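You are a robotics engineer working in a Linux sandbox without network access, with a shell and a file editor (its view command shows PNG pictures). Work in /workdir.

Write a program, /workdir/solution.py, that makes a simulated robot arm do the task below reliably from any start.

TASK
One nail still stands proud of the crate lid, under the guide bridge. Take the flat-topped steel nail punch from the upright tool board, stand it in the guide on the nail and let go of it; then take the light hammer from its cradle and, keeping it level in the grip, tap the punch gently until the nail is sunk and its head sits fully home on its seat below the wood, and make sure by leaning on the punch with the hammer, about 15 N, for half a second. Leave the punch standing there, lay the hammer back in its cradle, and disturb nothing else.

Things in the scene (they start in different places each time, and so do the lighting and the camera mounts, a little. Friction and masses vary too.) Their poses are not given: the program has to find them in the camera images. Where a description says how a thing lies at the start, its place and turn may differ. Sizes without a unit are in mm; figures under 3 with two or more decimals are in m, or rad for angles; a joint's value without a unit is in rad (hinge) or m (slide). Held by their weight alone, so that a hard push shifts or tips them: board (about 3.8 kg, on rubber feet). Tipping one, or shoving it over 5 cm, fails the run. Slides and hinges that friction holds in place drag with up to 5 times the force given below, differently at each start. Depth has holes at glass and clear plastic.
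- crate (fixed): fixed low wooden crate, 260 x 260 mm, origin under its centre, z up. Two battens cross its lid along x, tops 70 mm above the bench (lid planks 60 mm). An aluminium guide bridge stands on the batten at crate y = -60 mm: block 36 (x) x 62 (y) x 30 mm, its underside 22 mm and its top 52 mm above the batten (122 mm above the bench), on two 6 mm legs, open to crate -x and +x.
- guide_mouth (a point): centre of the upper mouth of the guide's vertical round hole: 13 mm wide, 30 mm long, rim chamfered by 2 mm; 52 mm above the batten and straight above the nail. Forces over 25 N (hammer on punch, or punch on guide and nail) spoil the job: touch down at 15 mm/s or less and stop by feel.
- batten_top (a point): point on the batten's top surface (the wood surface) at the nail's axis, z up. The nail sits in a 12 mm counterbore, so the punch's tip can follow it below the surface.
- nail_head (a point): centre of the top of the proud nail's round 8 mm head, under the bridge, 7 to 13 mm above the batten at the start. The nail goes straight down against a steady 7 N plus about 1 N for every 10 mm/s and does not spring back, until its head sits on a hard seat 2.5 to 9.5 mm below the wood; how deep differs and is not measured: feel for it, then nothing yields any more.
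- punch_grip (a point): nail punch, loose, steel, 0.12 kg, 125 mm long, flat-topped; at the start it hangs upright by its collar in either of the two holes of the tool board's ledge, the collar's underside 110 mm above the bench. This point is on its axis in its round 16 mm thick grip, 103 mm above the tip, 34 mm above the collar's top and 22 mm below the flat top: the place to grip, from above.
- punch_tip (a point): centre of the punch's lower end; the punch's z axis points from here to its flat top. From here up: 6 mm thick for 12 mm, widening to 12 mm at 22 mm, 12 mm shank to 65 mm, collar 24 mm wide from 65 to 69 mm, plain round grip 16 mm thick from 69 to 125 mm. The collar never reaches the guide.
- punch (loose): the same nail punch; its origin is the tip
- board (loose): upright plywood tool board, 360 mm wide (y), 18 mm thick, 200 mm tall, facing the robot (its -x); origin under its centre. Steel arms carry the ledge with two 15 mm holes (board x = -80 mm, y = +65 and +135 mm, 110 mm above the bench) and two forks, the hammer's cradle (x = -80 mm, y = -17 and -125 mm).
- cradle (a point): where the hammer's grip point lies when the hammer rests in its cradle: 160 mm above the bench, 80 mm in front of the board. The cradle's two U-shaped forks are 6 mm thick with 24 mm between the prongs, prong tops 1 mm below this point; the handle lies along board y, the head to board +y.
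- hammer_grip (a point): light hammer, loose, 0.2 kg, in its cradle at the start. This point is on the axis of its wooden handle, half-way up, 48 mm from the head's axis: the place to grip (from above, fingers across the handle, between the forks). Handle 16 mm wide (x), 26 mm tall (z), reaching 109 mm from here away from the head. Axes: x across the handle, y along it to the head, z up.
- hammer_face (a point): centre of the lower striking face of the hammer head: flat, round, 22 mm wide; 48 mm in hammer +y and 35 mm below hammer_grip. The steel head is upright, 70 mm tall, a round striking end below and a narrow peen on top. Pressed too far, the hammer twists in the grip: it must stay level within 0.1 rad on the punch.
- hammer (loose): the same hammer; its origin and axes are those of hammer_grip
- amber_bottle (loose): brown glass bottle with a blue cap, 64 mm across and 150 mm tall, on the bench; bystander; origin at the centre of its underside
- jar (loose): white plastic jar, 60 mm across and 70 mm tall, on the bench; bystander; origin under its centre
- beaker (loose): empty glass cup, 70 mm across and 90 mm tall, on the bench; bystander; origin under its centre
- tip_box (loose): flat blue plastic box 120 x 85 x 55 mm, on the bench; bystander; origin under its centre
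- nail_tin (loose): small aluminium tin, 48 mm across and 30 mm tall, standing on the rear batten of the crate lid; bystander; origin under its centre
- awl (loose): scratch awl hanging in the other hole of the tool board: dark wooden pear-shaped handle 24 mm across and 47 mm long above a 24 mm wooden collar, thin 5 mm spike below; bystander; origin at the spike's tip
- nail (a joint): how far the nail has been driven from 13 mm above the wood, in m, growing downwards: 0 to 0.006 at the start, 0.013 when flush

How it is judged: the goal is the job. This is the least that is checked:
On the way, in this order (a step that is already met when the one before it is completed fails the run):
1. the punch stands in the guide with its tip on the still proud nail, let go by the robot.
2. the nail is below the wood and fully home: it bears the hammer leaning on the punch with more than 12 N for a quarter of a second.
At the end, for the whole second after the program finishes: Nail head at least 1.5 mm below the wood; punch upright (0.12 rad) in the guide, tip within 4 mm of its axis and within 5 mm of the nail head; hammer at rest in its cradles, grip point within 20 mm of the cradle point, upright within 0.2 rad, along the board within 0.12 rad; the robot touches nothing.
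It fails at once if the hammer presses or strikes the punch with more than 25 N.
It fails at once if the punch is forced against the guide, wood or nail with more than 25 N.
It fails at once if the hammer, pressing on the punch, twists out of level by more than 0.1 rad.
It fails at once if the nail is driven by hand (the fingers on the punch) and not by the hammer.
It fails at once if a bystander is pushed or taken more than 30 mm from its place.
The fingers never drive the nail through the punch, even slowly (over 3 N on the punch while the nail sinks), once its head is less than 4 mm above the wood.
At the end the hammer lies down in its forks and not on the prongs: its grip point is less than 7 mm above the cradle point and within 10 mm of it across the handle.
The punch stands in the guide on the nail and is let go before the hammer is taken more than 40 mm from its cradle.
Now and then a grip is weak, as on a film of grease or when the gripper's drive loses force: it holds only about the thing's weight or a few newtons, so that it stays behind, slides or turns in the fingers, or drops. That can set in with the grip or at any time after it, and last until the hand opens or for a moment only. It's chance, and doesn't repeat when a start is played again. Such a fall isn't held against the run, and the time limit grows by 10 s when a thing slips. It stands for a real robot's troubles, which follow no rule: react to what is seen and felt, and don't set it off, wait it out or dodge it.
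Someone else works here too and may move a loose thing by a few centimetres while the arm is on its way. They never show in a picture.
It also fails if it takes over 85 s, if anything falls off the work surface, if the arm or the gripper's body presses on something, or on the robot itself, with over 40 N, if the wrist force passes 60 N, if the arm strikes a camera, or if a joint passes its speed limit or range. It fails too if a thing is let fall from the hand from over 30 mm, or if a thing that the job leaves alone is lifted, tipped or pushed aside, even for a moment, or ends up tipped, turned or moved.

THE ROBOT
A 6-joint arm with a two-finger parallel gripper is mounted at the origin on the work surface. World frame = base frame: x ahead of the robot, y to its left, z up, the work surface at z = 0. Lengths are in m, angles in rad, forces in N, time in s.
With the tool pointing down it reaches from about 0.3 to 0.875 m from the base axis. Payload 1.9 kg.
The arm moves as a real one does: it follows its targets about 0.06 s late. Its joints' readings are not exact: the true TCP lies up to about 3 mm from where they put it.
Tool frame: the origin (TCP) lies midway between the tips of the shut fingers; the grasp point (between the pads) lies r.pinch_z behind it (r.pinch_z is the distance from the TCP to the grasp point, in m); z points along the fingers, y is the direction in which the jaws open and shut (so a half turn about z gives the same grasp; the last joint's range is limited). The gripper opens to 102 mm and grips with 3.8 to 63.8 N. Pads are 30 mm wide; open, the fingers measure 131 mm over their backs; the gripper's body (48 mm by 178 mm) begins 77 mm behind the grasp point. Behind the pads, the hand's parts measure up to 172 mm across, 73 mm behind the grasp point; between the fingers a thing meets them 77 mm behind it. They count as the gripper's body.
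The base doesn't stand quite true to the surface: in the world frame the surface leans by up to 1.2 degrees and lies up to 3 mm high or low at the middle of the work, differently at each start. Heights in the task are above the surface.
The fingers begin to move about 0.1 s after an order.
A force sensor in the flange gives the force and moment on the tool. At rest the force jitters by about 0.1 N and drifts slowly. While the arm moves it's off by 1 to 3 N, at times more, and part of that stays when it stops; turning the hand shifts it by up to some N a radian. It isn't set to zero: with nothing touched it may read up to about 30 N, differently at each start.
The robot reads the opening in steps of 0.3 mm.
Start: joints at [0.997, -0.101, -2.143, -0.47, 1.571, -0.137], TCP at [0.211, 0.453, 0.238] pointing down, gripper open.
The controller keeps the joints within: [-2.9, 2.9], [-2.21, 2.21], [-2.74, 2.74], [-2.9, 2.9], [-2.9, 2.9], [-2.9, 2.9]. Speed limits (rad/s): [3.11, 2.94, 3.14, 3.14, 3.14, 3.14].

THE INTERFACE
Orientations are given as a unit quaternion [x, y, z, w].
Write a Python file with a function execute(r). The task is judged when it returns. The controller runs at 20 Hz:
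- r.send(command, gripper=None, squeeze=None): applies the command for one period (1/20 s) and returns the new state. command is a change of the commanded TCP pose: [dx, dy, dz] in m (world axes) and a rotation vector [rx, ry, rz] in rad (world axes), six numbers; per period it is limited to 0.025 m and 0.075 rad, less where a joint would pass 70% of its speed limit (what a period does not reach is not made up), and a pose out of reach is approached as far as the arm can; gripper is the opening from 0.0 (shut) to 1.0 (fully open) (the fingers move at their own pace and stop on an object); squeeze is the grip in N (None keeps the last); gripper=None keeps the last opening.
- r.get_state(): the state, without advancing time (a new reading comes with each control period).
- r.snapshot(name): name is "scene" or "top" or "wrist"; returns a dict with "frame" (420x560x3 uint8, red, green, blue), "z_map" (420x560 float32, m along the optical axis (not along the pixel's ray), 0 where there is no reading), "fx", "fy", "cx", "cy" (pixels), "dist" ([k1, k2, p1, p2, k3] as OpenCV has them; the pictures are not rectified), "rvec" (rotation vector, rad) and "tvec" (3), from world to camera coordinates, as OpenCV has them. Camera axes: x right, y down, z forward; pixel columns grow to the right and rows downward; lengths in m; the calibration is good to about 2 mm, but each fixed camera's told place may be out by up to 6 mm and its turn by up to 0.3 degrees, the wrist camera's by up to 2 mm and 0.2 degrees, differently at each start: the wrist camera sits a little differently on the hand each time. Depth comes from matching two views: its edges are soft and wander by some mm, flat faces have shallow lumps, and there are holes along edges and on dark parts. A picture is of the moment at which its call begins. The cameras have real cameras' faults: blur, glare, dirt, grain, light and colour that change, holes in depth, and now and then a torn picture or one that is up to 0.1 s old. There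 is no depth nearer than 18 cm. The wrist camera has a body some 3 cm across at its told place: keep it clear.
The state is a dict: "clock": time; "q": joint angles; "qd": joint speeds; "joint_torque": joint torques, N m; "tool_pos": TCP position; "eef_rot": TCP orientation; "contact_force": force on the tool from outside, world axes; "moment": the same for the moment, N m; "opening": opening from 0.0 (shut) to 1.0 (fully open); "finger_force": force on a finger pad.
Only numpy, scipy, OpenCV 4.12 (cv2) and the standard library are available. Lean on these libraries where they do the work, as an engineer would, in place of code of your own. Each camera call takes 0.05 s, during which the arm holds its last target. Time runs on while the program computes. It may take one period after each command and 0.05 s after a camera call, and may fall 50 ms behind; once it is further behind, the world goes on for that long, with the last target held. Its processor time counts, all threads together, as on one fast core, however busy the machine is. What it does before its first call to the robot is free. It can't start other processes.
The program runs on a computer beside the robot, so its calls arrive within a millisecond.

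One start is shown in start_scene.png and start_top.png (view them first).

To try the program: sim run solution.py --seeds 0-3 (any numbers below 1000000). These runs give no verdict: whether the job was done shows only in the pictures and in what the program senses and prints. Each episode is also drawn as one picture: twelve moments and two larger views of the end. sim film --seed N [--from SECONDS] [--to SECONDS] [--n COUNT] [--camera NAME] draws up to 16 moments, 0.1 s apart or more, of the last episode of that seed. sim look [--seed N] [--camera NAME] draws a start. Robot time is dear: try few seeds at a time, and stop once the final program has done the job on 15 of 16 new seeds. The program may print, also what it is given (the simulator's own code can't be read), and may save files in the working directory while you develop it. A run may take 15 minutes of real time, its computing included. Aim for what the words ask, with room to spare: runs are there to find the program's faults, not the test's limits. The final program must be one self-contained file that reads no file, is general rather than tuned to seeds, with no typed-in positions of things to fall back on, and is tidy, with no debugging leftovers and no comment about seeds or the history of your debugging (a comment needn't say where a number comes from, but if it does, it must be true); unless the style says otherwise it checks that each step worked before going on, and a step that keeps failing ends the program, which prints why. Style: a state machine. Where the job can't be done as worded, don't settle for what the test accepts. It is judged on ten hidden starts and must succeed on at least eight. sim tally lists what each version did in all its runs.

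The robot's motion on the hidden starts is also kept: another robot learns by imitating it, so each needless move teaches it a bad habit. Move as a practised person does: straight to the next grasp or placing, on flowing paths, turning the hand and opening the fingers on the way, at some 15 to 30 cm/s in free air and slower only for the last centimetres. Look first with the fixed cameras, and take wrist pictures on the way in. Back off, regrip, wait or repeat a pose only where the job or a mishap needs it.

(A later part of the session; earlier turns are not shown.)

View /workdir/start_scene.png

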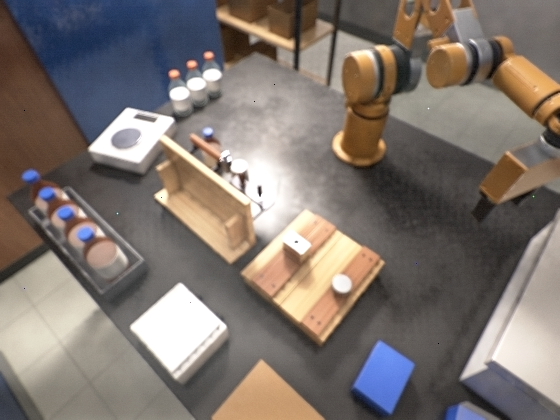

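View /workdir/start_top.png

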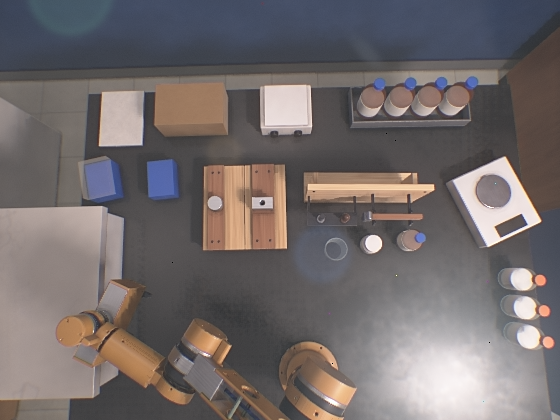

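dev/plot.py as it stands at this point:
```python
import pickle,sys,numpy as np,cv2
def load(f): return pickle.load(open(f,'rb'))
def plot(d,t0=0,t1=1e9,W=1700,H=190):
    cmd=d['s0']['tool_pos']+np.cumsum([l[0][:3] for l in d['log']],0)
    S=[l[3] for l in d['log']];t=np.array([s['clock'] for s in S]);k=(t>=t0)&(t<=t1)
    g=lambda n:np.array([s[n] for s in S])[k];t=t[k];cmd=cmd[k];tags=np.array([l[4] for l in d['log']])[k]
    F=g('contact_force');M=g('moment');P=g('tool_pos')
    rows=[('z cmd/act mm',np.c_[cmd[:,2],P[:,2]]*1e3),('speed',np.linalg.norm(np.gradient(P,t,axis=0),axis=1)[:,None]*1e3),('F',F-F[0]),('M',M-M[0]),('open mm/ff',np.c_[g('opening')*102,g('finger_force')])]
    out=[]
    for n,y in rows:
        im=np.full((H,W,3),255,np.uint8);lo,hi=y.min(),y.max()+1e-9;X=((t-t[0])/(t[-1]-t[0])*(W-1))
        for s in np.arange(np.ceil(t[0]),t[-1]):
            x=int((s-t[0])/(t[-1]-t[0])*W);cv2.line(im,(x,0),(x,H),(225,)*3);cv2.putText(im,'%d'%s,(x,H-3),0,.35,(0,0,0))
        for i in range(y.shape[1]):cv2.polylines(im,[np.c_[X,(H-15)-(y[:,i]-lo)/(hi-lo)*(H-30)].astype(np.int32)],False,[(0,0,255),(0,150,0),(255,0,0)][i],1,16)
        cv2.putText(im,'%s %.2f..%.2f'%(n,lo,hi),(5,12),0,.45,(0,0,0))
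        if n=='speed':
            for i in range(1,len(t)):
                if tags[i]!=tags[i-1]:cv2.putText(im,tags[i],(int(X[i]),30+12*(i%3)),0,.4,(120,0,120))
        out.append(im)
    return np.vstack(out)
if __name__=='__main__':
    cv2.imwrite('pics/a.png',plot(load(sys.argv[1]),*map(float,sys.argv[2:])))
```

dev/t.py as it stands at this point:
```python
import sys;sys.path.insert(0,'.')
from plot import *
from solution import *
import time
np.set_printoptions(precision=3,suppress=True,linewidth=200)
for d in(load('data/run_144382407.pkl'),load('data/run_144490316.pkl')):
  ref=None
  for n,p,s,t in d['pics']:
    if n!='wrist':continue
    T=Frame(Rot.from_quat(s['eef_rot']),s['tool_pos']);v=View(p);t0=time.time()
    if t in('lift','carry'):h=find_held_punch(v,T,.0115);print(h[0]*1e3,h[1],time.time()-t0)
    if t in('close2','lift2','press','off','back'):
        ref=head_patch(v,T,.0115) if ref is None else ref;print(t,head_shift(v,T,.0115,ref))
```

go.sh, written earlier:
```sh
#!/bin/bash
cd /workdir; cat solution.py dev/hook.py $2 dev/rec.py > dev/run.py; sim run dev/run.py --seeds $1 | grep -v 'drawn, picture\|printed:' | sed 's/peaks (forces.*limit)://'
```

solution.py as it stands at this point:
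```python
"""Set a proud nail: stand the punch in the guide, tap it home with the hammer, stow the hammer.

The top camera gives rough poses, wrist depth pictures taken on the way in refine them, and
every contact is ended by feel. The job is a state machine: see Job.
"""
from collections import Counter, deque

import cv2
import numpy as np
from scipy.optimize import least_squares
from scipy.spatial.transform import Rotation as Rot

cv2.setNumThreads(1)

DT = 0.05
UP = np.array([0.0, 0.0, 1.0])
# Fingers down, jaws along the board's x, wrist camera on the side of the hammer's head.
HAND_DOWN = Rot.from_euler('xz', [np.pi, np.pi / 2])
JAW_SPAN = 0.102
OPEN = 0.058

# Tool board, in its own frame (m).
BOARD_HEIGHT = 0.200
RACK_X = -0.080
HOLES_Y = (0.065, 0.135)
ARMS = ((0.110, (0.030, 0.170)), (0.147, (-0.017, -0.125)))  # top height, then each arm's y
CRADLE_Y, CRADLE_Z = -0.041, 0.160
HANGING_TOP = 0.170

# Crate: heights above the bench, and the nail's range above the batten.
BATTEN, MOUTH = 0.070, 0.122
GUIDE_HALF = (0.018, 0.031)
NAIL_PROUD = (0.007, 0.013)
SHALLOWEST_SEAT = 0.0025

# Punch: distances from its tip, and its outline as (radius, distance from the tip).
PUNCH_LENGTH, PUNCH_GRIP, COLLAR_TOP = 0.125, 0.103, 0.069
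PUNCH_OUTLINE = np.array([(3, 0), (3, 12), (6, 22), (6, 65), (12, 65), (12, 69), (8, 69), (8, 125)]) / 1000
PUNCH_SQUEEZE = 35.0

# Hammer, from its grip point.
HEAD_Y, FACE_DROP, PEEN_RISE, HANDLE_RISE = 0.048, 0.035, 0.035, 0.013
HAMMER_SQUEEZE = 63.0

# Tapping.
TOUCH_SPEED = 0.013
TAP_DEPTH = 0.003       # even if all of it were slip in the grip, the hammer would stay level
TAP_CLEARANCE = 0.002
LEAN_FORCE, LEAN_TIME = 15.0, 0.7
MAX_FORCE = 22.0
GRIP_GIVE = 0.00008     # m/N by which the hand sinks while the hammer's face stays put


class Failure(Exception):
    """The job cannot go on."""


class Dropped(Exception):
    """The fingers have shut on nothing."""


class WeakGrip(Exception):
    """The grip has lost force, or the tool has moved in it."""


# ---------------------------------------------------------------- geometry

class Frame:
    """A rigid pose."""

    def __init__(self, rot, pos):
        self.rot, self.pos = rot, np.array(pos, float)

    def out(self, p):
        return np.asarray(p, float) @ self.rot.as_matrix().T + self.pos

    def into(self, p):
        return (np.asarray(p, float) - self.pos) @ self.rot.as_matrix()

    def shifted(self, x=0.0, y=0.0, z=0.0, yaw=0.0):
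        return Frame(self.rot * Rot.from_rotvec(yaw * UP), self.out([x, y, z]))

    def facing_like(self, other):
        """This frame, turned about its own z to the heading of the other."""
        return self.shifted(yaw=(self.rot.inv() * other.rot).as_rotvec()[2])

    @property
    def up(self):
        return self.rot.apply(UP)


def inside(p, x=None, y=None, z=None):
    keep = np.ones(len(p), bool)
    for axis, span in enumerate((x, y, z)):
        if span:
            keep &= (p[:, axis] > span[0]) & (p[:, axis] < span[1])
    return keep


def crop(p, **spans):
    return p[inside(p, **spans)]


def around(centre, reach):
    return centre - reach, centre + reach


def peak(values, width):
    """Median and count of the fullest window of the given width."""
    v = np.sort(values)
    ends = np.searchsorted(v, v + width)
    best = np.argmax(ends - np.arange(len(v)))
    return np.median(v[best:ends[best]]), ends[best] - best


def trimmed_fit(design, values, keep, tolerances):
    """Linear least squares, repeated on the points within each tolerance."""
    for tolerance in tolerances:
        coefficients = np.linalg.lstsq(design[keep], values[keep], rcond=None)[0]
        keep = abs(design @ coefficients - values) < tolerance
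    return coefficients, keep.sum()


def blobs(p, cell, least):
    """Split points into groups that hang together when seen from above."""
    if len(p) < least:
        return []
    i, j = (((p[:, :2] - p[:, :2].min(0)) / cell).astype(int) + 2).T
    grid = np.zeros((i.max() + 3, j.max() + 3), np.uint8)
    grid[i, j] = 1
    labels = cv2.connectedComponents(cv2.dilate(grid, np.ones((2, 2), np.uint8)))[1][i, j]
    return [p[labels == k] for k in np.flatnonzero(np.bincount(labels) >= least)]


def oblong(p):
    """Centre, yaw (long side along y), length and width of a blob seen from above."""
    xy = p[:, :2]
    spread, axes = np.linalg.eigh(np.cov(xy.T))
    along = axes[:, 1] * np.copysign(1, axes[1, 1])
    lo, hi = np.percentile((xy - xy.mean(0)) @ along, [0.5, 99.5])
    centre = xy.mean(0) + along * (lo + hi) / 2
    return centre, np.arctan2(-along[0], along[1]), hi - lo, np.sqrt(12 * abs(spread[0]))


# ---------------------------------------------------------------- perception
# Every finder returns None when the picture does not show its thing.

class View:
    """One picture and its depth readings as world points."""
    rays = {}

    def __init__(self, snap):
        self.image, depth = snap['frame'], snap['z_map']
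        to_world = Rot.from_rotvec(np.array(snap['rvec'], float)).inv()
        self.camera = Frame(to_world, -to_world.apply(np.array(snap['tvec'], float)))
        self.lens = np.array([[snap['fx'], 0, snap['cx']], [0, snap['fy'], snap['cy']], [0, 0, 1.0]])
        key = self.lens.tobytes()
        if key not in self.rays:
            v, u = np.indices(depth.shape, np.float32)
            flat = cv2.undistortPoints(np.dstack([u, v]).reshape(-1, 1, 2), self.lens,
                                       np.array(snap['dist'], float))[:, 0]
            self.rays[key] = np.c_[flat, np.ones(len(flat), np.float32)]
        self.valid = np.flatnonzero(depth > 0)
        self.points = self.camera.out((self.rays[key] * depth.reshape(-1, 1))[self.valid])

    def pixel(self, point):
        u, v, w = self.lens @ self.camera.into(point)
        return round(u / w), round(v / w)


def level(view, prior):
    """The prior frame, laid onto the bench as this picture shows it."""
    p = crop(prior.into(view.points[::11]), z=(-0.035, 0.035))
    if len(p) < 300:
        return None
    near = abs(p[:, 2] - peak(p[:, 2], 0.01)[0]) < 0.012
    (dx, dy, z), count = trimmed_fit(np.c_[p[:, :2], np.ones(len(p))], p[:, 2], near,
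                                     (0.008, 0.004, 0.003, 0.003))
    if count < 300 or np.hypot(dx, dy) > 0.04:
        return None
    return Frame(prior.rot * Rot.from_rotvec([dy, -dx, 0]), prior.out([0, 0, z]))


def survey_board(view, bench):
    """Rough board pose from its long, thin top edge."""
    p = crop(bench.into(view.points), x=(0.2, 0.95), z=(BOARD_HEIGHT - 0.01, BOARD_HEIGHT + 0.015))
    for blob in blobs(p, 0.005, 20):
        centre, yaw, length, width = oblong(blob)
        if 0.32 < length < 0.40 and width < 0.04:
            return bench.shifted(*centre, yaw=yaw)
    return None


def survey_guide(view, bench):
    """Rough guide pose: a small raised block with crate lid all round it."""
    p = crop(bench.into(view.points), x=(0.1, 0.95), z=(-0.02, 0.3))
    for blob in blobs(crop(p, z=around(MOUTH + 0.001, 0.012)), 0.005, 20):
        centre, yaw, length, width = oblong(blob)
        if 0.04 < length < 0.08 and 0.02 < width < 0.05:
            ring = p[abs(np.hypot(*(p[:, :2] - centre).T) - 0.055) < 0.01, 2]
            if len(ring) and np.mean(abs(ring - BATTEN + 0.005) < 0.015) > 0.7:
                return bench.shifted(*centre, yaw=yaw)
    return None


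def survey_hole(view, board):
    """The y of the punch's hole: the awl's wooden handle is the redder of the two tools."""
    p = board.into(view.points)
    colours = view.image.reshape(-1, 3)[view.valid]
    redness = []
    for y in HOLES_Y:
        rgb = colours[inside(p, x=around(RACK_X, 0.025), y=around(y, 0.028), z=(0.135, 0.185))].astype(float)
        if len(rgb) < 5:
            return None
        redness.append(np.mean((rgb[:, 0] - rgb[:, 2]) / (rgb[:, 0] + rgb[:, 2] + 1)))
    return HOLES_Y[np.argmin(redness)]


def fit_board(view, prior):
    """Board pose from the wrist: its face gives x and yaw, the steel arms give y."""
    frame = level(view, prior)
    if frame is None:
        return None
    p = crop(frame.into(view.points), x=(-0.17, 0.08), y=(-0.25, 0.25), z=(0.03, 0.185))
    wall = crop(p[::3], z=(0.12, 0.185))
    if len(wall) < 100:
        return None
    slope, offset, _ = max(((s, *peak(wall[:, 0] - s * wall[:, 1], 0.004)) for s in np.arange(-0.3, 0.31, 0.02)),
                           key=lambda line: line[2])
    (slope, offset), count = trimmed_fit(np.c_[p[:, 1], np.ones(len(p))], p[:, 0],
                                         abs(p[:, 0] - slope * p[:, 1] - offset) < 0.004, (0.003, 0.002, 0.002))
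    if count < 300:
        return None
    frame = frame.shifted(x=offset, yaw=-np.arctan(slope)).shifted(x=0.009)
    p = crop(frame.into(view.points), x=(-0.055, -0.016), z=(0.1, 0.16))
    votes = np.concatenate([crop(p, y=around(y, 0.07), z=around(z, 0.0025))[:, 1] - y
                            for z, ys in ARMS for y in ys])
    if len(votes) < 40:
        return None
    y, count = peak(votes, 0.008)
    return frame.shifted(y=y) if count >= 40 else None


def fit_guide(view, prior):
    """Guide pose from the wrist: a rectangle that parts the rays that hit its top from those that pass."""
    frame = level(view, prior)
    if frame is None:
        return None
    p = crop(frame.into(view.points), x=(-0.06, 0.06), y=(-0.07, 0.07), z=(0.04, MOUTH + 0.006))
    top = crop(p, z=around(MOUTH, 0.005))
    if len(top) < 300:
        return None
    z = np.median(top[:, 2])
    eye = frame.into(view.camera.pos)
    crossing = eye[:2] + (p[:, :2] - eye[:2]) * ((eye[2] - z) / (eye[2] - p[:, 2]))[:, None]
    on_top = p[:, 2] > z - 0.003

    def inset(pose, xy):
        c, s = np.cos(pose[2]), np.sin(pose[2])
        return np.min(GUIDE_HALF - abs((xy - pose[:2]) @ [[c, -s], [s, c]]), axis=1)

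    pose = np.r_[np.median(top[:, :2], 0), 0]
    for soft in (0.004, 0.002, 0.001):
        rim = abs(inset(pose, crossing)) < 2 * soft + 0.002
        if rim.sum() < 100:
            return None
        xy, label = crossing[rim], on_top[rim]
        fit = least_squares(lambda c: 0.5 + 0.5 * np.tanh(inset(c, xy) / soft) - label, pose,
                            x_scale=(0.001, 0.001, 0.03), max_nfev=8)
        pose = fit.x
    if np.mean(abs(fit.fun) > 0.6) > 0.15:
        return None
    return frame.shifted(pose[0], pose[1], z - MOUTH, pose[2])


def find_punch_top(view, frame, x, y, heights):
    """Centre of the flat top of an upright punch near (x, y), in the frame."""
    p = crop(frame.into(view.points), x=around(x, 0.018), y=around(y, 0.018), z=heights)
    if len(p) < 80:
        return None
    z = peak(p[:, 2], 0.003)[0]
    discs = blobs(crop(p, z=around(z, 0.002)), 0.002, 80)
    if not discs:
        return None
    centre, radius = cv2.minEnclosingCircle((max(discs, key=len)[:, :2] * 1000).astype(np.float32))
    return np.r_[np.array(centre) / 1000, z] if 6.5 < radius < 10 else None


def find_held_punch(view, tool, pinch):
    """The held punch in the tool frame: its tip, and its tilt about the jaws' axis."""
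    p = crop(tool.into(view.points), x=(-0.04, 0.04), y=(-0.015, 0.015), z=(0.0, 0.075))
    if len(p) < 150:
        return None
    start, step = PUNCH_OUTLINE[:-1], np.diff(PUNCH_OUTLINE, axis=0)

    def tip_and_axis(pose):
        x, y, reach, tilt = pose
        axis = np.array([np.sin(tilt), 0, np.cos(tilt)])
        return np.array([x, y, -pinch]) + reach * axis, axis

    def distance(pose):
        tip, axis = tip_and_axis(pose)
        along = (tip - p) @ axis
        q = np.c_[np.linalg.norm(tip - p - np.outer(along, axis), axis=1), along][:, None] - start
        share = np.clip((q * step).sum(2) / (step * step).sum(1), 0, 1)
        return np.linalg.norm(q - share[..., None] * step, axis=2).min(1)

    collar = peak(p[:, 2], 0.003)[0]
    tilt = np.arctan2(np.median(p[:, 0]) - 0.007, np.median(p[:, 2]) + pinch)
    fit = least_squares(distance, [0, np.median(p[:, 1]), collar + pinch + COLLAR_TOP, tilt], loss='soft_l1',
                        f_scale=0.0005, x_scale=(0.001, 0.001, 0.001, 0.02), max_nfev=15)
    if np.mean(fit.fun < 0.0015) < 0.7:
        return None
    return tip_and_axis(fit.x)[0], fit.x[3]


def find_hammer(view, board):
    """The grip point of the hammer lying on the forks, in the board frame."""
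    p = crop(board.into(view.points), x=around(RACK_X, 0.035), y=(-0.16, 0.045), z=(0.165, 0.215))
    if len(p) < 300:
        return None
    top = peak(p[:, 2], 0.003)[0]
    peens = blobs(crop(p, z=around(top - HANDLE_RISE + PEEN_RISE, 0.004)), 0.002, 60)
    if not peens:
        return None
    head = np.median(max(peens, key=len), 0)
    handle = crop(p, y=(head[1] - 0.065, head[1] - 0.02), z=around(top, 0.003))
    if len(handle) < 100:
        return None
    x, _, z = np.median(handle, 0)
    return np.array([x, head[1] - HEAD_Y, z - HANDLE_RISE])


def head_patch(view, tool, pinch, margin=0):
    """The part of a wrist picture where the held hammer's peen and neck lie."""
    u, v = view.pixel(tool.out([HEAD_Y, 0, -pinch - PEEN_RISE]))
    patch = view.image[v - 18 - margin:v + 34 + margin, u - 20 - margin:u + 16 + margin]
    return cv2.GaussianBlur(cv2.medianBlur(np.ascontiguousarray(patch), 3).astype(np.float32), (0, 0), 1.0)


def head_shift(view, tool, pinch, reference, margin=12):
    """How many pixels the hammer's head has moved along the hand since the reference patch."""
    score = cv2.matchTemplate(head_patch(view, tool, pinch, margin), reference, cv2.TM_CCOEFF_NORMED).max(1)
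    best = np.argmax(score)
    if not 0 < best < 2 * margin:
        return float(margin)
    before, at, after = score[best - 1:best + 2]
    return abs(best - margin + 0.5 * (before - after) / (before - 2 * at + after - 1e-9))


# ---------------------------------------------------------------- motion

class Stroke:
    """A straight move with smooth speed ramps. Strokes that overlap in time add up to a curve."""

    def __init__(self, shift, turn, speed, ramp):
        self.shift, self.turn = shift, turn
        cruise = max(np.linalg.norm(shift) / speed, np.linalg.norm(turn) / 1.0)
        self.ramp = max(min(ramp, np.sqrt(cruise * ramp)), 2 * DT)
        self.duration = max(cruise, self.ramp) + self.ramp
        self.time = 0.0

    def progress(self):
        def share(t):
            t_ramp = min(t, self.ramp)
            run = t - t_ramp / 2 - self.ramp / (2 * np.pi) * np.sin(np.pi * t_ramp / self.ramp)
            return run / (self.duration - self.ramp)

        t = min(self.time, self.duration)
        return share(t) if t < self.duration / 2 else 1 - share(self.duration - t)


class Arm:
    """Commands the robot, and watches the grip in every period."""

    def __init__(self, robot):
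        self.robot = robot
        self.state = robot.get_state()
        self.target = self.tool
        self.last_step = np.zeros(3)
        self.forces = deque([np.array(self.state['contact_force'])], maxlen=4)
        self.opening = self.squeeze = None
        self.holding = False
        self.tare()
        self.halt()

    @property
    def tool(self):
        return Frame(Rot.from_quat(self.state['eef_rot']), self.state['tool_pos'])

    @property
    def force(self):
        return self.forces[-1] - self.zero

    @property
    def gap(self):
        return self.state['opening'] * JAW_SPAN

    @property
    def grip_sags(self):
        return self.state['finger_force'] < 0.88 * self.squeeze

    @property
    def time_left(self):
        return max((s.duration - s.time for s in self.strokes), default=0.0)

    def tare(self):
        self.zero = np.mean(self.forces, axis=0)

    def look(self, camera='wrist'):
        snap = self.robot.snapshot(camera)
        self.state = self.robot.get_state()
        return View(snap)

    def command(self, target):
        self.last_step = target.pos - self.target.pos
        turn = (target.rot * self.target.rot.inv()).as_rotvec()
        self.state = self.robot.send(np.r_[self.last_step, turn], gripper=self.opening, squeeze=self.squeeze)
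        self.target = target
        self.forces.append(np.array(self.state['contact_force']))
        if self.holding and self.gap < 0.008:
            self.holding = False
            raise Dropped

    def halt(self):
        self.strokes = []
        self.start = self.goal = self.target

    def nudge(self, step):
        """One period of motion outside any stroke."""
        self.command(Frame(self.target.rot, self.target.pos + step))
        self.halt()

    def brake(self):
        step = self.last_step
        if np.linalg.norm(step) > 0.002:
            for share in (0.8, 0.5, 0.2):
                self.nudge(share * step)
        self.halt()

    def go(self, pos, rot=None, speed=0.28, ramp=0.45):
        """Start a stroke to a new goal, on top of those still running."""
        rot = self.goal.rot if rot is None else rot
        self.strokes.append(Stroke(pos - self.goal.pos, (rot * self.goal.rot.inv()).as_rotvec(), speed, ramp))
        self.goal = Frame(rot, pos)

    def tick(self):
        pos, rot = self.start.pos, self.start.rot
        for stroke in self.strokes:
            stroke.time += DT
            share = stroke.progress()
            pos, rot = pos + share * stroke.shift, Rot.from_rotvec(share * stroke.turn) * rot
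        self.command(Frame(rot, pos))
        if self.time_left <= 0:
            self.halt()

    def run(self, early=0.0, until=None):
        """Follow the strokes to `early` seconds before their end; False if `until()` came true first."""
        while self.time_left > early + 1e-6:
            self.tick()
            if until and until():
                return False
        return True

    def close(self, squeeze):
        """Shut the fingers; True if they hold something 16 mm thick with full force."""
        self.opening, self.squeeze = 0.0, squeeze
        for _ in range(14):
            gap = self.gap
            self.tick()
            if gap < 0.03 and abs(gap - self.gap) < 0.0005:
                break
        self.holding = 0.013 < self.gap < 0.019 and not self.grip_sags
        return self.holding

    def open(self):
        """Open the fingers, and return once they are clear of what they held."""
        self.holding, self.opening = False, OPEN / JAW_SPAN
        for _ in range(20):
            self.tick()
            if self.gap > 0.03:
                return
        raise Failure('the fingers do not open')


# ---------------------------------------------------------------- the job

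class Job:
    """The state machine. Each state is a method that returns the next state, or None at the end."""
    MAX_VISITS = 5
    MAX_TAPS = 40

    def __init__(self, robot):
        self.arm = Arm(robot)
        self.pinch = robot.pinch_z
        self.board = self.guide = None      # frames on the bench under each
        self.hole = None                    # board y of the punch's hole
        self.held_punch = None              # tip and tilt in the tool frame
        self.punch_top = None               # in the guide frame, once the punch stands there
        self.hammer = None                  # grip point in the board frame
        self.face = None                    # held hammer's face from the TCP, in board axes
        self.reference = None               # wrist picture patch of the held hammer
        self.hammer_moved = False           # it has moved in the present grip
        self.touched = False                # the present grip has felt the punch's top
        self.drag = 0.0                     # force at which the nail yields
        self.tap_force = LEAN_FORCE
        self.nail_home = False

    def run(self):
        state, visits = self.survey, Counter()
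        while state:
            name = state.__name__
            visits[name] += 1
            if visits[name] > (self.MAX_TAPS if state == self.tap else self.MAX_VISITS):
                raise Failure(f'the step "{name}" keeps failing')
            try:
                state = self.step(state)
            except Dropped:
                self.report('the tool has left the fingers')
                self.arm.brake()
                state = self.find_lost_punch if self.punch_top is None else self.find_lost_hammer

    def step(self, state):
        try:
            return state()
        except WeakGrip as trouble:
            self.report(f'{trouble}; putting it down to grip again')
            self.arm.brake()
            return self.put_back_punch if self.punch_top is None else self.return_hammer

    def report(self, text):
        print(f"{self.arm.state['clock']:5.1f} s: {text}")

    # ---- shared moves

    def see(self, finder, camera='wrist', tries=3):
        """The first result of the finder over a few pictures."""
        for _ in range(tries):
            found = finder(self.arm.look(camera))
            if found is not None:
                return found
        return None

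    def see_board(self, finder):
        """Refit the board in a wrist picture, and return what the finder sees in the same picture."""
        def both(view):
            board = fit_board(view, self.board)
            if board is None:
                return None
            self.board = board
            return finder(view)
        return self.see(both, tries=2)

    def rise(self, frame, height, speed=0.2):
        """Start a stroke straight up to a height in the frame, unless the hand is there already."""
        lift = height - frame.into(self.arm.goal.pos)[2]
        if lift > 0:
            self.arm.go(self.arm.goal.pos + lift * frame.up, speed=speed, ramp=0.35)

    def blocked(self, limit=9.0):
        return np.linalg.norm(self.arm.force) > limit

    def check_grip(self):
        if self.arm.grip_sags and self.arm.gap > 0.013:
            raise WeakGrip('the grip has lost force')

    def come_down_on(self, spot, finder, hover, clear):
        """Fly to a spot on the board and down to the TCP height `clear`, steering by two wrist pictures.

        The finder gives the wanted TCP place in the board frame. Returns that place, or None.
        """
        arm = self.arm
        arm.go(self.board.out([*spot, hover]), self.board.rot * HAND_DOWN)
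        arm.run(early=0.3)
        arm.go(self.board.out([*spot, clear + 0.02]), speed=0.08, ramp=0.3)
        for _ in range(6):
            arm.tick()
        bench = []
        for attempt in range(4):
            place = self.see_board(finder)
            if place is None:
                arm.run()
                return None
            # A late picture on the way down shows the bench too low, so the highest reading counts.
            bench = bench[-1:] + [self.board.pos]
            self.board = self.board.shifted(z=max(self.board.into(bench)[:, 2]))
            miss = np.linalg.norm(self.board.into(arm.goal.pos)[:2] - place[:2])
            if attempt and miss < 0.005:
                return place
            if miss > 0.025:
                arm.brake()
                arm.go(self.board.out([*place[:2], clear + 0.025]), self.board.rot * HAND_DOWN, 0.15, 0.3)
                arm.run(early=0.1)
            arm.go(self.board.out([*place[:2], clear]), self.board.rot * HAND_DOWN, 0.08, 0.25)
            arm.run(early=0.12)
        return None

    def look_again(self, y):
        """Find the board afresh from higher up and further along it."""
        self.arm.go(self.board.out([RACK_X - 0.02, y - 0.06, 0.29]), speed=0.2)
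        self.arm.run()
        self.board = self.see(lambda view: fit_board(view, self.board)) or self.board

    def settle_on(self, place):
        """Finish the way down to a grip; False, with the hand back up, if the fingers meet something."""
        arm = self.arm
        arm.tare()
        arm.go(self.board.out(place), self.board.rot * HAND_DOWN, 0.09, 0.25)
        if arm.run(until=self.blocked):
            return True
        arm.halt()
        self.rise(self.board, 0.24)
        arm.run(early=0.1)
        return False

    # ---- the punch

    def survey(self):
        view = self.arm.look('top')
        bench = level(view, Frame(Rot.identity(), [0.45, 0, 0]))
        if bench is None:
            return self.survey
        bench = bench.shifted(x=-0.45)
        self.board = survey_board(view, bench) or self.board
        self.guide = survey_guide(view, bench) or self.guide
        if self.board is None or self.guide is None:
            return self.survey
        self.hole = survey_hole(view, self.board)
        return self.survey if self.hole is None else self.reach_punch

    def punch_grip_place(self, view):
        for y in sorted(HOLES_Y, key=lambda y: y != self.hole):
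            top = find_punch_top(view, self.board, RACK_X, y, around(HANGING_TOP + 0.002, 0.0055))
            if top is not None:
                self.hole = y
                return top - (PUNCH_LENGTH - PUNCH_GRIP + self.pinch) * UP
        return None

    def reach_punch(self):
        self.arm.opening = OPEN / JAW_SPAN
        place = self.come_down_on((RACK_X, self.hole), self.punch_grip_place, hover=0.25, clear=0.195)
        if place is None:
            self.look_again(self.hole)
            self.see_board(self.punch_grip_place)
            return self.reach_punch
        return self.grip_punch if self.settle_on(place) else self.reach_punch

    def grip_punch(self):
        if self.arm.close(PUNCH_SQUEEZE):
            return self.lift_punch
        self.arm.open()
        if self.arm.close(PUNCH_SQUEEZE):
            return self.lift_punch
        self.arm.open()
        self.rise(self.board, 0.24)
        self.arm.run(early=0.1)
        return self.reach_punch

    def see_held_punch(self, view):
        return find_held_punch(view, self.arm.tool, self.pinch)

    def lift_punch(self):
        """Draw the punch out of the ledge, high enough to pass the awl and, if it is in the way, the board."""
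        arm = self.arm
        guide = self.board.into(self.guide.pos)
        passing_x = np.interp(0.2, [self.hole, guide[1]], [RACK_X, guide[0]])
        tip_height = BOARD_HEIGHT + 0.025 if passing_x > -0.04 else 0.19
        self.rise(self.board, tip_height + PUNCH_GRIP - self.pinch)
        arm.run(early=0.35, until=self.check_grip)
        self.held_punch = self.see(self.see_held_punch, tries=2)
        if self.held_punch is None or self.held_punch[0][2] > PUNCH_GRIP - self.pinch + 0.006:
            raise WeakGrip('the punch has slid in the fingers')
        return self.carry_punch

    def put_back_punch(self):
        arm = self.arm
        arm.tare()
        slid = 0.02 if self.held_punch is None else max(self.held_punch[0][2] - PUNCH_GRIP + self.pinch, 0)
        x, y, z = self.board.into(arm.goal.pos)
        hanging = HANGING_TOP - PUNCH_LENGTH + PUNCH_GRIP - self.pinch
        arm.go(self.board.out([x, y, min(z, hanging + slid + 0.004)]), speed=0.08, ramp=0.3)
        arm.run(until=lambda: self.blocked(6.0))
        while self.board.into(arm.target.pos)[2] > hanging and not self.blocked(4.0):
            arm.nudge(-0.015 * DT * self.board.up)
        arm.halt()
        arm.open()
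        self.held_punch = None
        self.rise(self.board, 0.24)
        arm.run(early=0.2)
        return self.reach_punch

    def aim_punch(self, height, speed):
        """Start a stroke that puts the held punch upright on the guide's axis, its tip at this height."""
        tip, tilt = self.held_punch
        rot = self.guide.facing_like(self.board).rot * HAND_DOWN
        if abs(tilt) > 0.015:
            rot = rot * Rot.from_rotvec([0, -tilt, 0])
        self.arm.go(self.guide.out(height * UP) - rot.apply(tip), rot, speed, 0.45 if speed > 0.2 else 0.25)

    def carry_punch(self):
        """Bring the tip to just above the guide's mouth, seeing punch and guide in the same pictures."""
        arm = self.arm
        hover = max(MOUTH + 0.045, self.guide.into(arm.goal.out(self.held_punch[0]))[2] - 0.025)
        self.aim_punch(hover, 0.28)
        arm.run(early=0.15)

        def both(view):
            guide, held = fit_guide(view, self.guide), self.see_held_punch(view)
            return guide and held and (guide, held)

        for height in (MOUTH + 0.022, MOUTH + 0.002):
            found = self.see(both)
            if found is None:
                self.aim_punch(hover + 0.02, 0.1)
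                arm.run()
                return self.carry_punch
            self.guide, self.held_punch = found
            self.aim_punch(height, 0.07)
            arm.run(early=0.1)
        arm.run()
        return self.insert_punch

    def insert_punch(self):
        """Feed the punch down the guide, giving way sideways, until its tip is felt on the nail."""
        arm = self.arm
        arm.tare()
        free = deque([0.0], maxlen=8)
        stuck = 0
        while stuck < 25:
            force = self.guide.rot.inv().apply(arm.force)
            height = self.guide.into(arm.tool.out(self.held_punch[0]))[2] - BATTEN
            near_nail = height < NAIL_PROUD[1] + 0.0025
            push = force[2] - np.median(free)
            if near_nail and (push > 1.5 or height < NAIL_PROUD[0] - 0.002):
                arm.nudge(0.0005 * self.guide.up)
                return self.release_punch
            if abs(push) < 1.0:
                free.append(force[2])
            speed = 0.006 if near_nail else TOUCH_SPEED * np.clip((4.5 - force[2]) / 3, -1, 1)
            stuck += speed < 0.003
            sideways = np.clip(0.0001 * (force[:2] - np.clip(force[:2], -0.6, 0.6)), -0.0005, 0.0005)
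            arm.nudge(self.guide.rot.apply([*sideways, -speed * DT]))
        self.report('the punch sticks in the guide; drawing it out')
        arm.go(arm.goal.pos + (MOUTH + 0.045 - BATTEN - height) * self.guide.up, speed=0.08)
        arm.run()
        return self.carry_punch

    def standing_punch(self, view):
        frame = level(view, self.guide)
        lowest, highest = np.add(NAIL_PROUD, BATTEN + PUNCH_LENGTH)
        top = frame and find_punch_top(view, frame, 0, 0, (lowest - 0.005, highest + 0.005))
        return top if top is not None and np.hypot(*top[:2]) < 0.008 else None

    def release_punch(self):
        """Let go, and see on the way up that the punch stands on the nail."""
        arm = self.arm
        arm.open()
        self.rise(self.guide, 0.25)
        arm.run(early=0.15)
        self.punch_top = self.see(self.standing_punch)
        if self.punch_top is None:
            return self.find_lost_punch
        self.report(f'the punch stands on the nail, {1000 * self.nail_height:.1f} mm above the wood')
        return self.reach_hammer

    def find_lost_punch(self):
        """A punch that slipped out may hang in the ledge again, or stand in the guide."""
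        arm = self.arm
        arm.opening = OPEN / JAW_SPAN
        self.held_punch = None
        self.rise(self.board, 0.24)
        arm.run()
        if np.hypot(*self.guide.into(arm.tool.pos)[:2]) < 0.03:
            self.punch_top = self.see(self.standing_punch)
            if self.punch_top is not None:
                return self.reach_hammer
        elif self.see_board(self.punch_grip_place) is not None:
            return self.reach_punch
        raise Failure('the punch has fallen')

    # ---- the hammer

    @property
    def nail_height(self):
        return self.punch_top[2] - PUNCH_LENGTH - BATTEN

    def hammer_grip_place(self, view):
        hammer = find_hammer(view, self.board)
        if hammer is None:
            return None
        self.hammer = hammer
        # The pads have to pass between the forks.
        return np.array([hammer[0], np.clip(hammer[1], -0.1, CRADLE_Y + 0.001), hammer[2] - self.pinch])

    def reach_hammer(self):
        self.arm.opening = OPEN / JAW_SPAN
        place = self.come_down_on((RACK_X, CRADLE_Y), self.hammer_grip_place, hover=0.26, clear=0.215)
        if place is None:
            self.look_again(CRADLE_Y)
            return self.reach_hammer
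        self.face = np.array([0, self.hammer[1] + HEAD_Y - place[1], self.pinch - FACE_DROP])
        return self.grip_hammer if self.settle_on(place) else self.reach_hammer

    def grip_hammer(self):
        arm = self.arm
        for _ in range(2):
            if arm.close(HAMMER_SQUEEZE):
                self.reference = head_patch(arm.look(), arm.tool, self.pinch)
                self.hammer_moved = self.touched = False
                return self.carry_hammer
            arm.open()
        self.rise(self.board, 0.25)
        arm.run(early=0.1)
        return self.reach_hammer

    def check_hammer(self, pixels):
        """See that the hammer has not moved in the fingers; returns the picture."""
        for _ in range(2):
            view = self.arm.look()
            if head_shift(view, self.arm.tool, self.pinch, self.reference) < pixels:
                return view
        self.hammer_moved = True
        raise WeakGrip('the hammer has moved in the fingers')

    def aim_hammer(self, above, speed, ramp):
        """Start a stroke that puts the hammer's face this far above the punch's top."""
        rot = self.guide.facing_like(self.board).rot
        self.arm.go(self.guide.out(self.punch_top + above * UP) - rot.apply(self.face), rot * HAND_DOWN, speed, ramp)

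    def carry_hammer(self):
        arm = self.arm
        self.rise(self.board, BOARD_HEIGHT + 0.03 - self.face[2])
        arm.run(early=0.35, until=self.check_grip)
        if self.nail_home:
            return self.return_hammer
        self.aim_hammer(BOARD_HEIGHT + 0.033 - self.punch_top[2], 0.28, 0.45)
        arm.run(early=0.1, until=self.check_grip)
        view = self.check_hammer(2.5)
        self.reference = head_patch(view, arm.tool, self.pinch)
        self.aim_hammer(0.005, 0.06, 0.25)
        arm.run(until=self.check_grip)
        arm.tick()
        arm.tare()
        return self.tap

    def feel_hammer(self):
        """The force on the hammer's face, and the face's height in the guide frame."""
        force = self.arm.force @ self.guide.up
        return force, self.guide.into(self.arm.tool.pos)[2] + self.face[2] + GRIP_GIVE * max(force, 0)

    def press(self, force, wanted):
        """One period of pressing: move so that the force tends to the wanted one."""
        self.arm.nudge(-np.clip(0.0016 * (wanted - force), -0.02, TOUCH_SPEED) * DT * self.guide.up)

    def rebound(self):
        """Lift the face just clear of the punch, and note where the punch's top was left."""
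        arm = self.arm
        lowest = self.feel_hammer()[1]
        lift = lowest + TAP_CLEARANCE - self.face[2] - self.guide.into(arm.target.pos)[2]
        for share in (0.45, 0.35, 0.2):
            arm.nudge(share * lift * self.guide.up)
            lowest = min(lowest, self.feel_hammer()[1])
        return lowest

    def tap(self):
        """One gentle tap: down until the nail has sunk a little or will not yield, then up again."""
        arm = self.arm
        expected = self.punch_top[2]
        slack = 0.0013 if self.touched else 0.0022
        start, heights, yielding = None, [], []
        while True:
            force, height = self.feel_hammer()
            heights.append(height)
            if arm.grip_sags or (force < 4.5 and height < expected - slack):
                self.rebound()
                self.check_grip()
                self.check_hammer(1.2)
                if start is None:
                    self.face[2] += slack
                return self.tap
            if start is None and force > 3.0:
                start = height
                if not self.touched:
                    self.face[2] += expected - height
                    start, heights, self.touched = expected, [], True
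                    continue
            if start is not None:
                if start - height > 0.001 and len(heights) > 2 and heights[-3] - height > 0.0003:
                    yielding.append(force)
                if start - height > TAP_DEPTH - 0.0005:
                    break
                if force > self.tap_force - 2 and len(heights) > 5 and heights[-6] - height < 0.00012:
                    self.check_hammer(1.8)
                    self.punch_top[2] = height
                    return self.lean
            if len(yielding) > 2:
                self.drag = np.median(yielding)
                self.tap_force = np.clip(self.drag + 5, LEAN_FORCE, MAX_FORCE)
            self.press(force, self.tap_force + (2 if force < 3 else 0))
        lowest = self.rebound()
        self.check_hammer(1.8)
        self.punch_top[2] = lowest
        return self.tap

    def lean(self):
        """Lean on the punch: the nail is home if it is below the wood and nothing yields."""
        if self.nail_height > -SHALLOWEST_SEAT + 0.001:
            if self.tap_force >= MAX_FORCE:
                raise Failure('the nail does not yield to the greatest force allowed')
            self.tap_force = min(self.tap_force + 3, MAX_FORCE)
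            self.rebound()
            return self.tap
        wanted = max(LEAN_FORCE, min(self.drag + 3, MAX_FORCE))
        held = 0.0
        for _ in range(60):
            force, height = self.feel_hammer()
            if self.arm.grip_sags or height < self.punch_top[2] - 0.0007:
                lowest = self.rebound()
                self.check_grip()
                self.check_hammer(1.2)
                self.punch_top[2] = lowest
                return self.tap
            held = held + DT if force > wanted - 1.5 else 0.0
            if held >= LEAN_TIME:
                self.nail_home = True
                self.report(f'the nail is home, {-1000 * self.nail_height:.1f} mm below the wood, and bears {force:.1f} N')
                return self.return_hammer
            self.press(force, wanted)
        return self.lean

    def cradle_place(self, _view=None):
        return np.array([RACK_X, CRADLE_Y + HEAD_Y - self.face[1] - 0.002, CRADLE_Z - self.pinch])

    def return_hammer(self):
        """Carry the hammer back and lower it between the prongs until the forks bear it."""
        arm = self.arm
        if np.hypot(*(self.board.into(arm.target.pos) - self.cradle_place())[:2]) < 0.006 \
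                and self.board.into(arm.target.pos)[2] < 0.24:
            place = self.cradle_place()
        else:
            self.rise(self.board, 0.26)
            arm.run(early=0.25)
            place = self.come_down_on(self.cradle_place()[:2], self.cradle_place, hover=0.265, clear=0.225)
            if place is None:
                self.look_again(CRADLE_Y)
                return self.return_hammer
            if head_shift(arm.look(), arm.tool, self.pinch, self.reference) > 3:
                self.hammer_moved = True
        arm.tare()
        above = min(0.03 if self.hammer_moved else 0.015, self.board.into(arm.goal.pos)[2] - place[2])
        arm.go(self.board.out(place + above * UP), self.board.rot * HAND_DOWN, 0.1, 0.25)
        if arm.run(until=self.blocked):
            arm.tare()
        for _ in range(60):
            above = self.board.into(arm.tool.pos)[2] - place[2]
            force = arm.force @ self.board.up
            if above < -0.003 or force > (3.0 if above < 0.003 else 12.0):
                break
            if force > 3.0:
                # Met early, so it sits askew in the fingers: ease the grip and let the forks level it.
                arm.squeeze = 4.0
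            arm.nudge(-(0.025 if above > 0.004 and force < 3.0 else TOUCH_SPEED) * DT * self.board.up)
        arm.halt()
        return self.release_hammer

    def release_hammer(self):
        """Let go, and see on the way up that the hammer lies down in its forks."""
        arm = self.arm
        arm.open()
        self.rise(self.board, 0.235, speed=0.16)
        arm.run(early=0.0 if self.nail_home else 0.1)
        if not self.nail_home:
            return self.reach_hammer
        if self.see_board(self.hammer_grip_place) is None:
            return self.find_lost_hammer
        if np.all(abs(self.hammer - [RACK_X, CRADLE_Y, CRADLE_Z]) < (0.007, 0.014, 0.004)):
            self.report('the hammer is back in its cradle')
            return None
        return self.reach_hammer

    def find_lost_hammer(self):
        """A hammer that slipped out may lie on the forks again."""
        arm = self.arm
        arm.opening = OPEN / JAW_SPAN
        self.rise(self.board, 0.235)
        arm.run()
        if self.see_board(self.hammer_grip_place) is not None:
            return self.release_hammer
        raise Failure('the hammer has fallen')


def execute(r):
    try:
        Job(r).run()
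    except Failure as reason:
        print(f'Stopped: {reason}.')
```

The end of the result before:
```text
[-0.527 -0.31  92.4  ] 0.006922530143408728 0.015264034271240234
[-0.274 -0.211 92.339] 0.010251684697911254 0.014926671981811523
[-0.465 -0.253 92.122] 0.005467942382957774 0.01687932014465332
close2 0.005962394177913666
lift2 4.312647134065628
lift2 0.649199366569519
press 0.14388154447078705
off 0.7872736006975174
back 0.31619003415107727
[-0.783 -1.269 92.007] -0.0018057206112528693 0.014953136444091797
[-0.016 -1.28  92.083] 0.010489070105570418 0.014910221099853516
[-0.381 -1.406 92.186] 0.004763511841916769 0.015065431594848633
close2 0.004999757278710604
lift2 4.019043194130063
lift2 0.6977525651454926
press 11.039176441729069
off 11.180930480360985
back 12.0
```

```bash
cd /workdir; cat > dev/t.py <<'E'
import sys;sys.path.insert(0,'.')
from plot import *
from solution import *
rows=[]
for d in(load('data/run_144382407.pkl'),load('data/run_144490316.pkl')):
  row=[]
  for n,p,s,t in d['pics']:
    if n=='wrist' and t in('close2','lift2','press','off','back'):
        T=Frame(Rot.from_quat(s['eef_rot']),s['tool_pos']);v=View(p);print(v.pixel(T.out([HEAD_Y, 0, -.0115 - PEEN_RISE])),T.into(v.camera.pos)*1e3)
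        row.append(cv2.resize(p['frame'][140:270,265:335,::-1],None,fx=4,fy=4,interpolation=0))
  rows.append(np.hstack(row))
cv2.imwrite('pics/a.png',np.vstack(rows))
E
python3 dev/t.py
```

View /workdir/pics/a.png

```text
(306, 203) [  79.21841369  -10.27980706 -170.12981974]
(307, 207) [  79.15275203  -10.30249769 -165.18103973]
(306, 203) [  79.21510259  -10.28172306 -170.12052084]
(306, 203) [  79.21390643  -10.27871756 -170.1294835 ]
(306, 203) [  79.21926793  -10.28009863 -170.12858145]
(306, 203) [  79.21607886  -10.27849996 -170.12857354]
(306, 203) [  79.2158575   -10.28807575 -170.12203019]
(307, 207) [  79.24182233  -10.26106495 -165.18408636]
(306, 203) [  79.21439014  -10.27470623 -170.08314536]
(306, 203) [  79.21466821  -10.27953024 -170.12595823]
(306, 203) [  79.21929663  -10.28261869 -170.13188908]
(306, 203) [  79.2217082   -10.27909184 -170.11412762]
```

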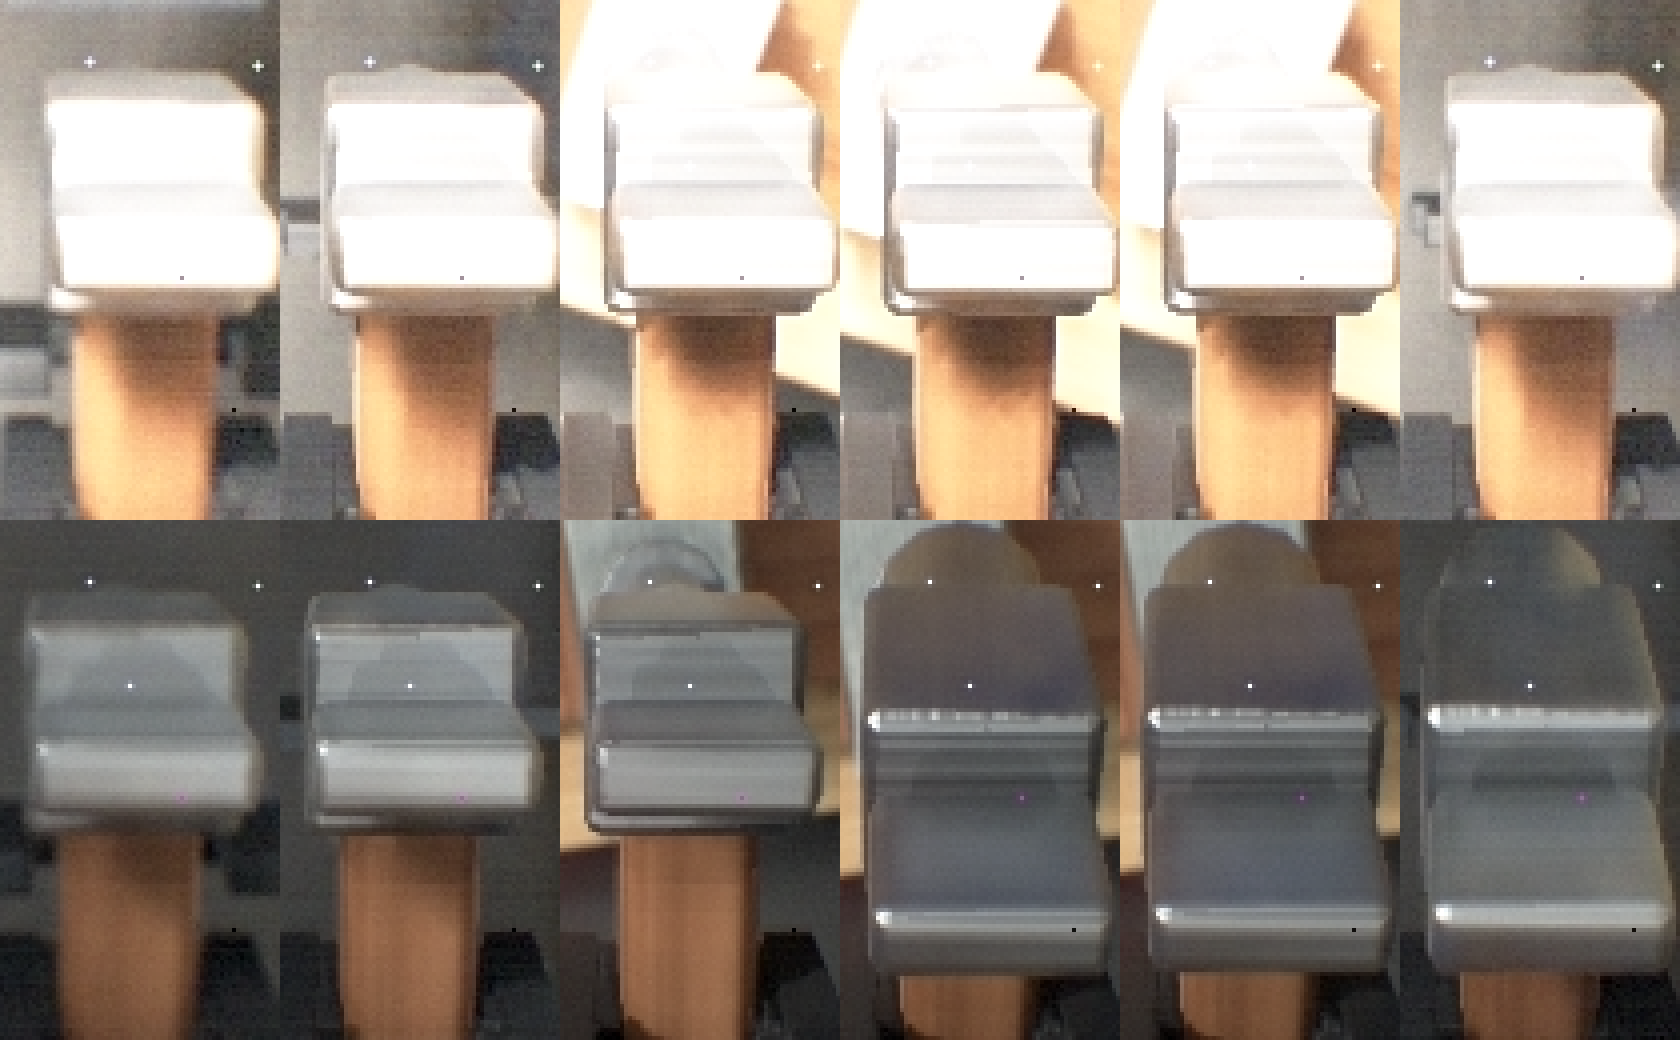

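```bash
cd /workdir; python3 - <<'E'
s=open('solution.py').read()
def rep(a,b,n=1):
    global s
    assert s.count(a)>=1,a
    s=s.replace(a,b)
rep('''    """One picture and its depth readings as world points."""
    rays = {}

    def __init__(self, snap):''','''    """One picture and its depth readings as world points."""
    rays = {}

    def __init__(self, snap):
        self.tool = None    # for a wrist picture, the hand's pose when it was taken''')
rep('''        self.holding = False
        self.tare()
        self.halt()
''','''        self.holding = False
        self.tare()
        self.halt()
        camera = View(robot.snapshot('wrist')).camera
        self.tool_in_camera = Frame(camera.rot.inv() * self.tool.rot, camera.into(self.tool.pos))
''')
rep('''        snap = self.robot.snapshot(camera)
        self.state = self.robot.get_state()
        return View(snap)
''','''        view = View(self.robot.snapshot(camera))
        self.state = self.robot.get_state()
        if camera == 'wrist':
            view.tool = Frame(view.camera.rot * self.tool_in_camera.rot, view.camera.out(self.tool_in_camera.pos))
        return view
''')
rep('def find_held_punch(view, tool, pinch)','def find_held_punch(view, pinch)')
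rep('crop(tool.into(view.points)','crop(view.tool.into(view.points)')
rep('find_held_punch(view, self.arm.tool, self.pinch)','find_held_punch(view, self.pinch)')
rep('(view, tool, pinch','(view, pinch')
rep('view.pixel(tool.out','view.pixel(view.tool.out')
rep('u - 20 - margin:u + 16 + margin','u - 19 - margin // 3:u + 5 + margin // 3')
rep('arm.look(), arm.tool, self.pinch','arm.look(), self.pinch')
rep('view, self.arm.tool, self.pinch','view, self.pinch')
rep('view, arm.tool, self.pinch','view, self.pinch')
open('solution.py','w').write(s)
E
dev/go.sh 2-5
```

```text
seed 2: ran (33.65 s, 0.05 s of it while the program computed)
   {'wrist_N': 17.13, 'joint_speed': 0.28}
        held [-0.1 -0.2 92.4] 0.008
     12.8 s: the punch stands on the nail, 10.3 mm above the wood
        lean 26.2 drag 14.7 tapforce 19.7 nail -5.4 face [  0.   48.  -24.3]
     26.9 s: the nail is home, 5.4 mm below the wood, and bears 17.8 N
        return_hammer 26.85 drag 14.7 tapforce 19.7 nail -5.4 face [  0.   48.  -24.3]
     32.3 s: the hammer is back in its cradle
        hammer [-78.7 -43.2 160.1] shifts [0.1 0.1 0.1 0.2 0.3 0.9 0.1]
    /workdir/data/run_148338115.pkl
seed 3: ran (31.53 s, 0.08 s of it while the program computed)
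   {'wrist_N': 15.16, 'joint_speed': 0.27}
        held [-1.2 -0.3 92.5] 0.001
     12.8 s: the punch stands on the nail, 8.0 mm above the wood
        lean 24.25 drag 13.1 tapforce 18.1 nail -3.6 face [  0.   48.  -24.7]
     24.9 s: the nail is home, 3.6 mm below the wood, and bears 15.8 N
        return_hammer 24.9 drag 13.1 tapforce 18.1 nail -3.6 face [  0.   48.  -24.7]
     30.1 s: the hammer is back in its cradle
        hammer [-79.  -43.6 159.9] shifts [0.2 0.1 0.1 0.1 0.7 0.2]
    /workdir/data/run_148318540.pkl
seed 4: ran (33.4 s, 0.05 s of it while the program computed)
   {'wrist_N': 16.45, 'joint_speed': 0.3}
        held [-0.4 -0.1 92.6] 0.004
     13.3 s: the punch stands on the nail, 9.3 mm above the wood
        lean 25.6 drag 12.5 tapforce 17.5 nail -2.2 face [  0.   48.  -25.2]
     26.2 s: the nail is home, 2.2 mm below the wood, and bears 15.1 N
        return_hammer 26.25 drag 12.5 tapforce 17.5 nail -2.2 face [  0.   48.  -25.2]
     32.0 s: the hammer is back in its cradle
        hammer [-79.  -43.7 159.2] shifts [2.  0.1 0.  0.1 0.2 1.3]
    /workdir/data/run_148330268.pkl
seed 5: ran (32.2 s, 0.05 s of it while the program computed)
   {'wrist_N': 14.77, 'joint_speed': 0.29}
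        held [-1.3  0.1 92.2] -0.004
     11.9 s: the punch stands on the nail, 10.7 mm above the wood
        lean 24.95 drag 12.3 tapforce 17.3 nail -6.3 face [  0.   48.  -24.9]
     25.6 s: the nail is home, 6.3 mm below the wood, and bears 16.0 N
        return_hammer 25.6 drag 12.3 tapforce 17.3 nail -6.3 face [  0.   48.  -24.9]
     30.9 s: the hammer is back in its cradle
        hammer [-78.8 -43.7 159.7] shifts [0.  0.1 0.1 0.1 0.1 0.2 0.5 0. ]
    /workdir/data/run_148328974.pkl
4 run
```

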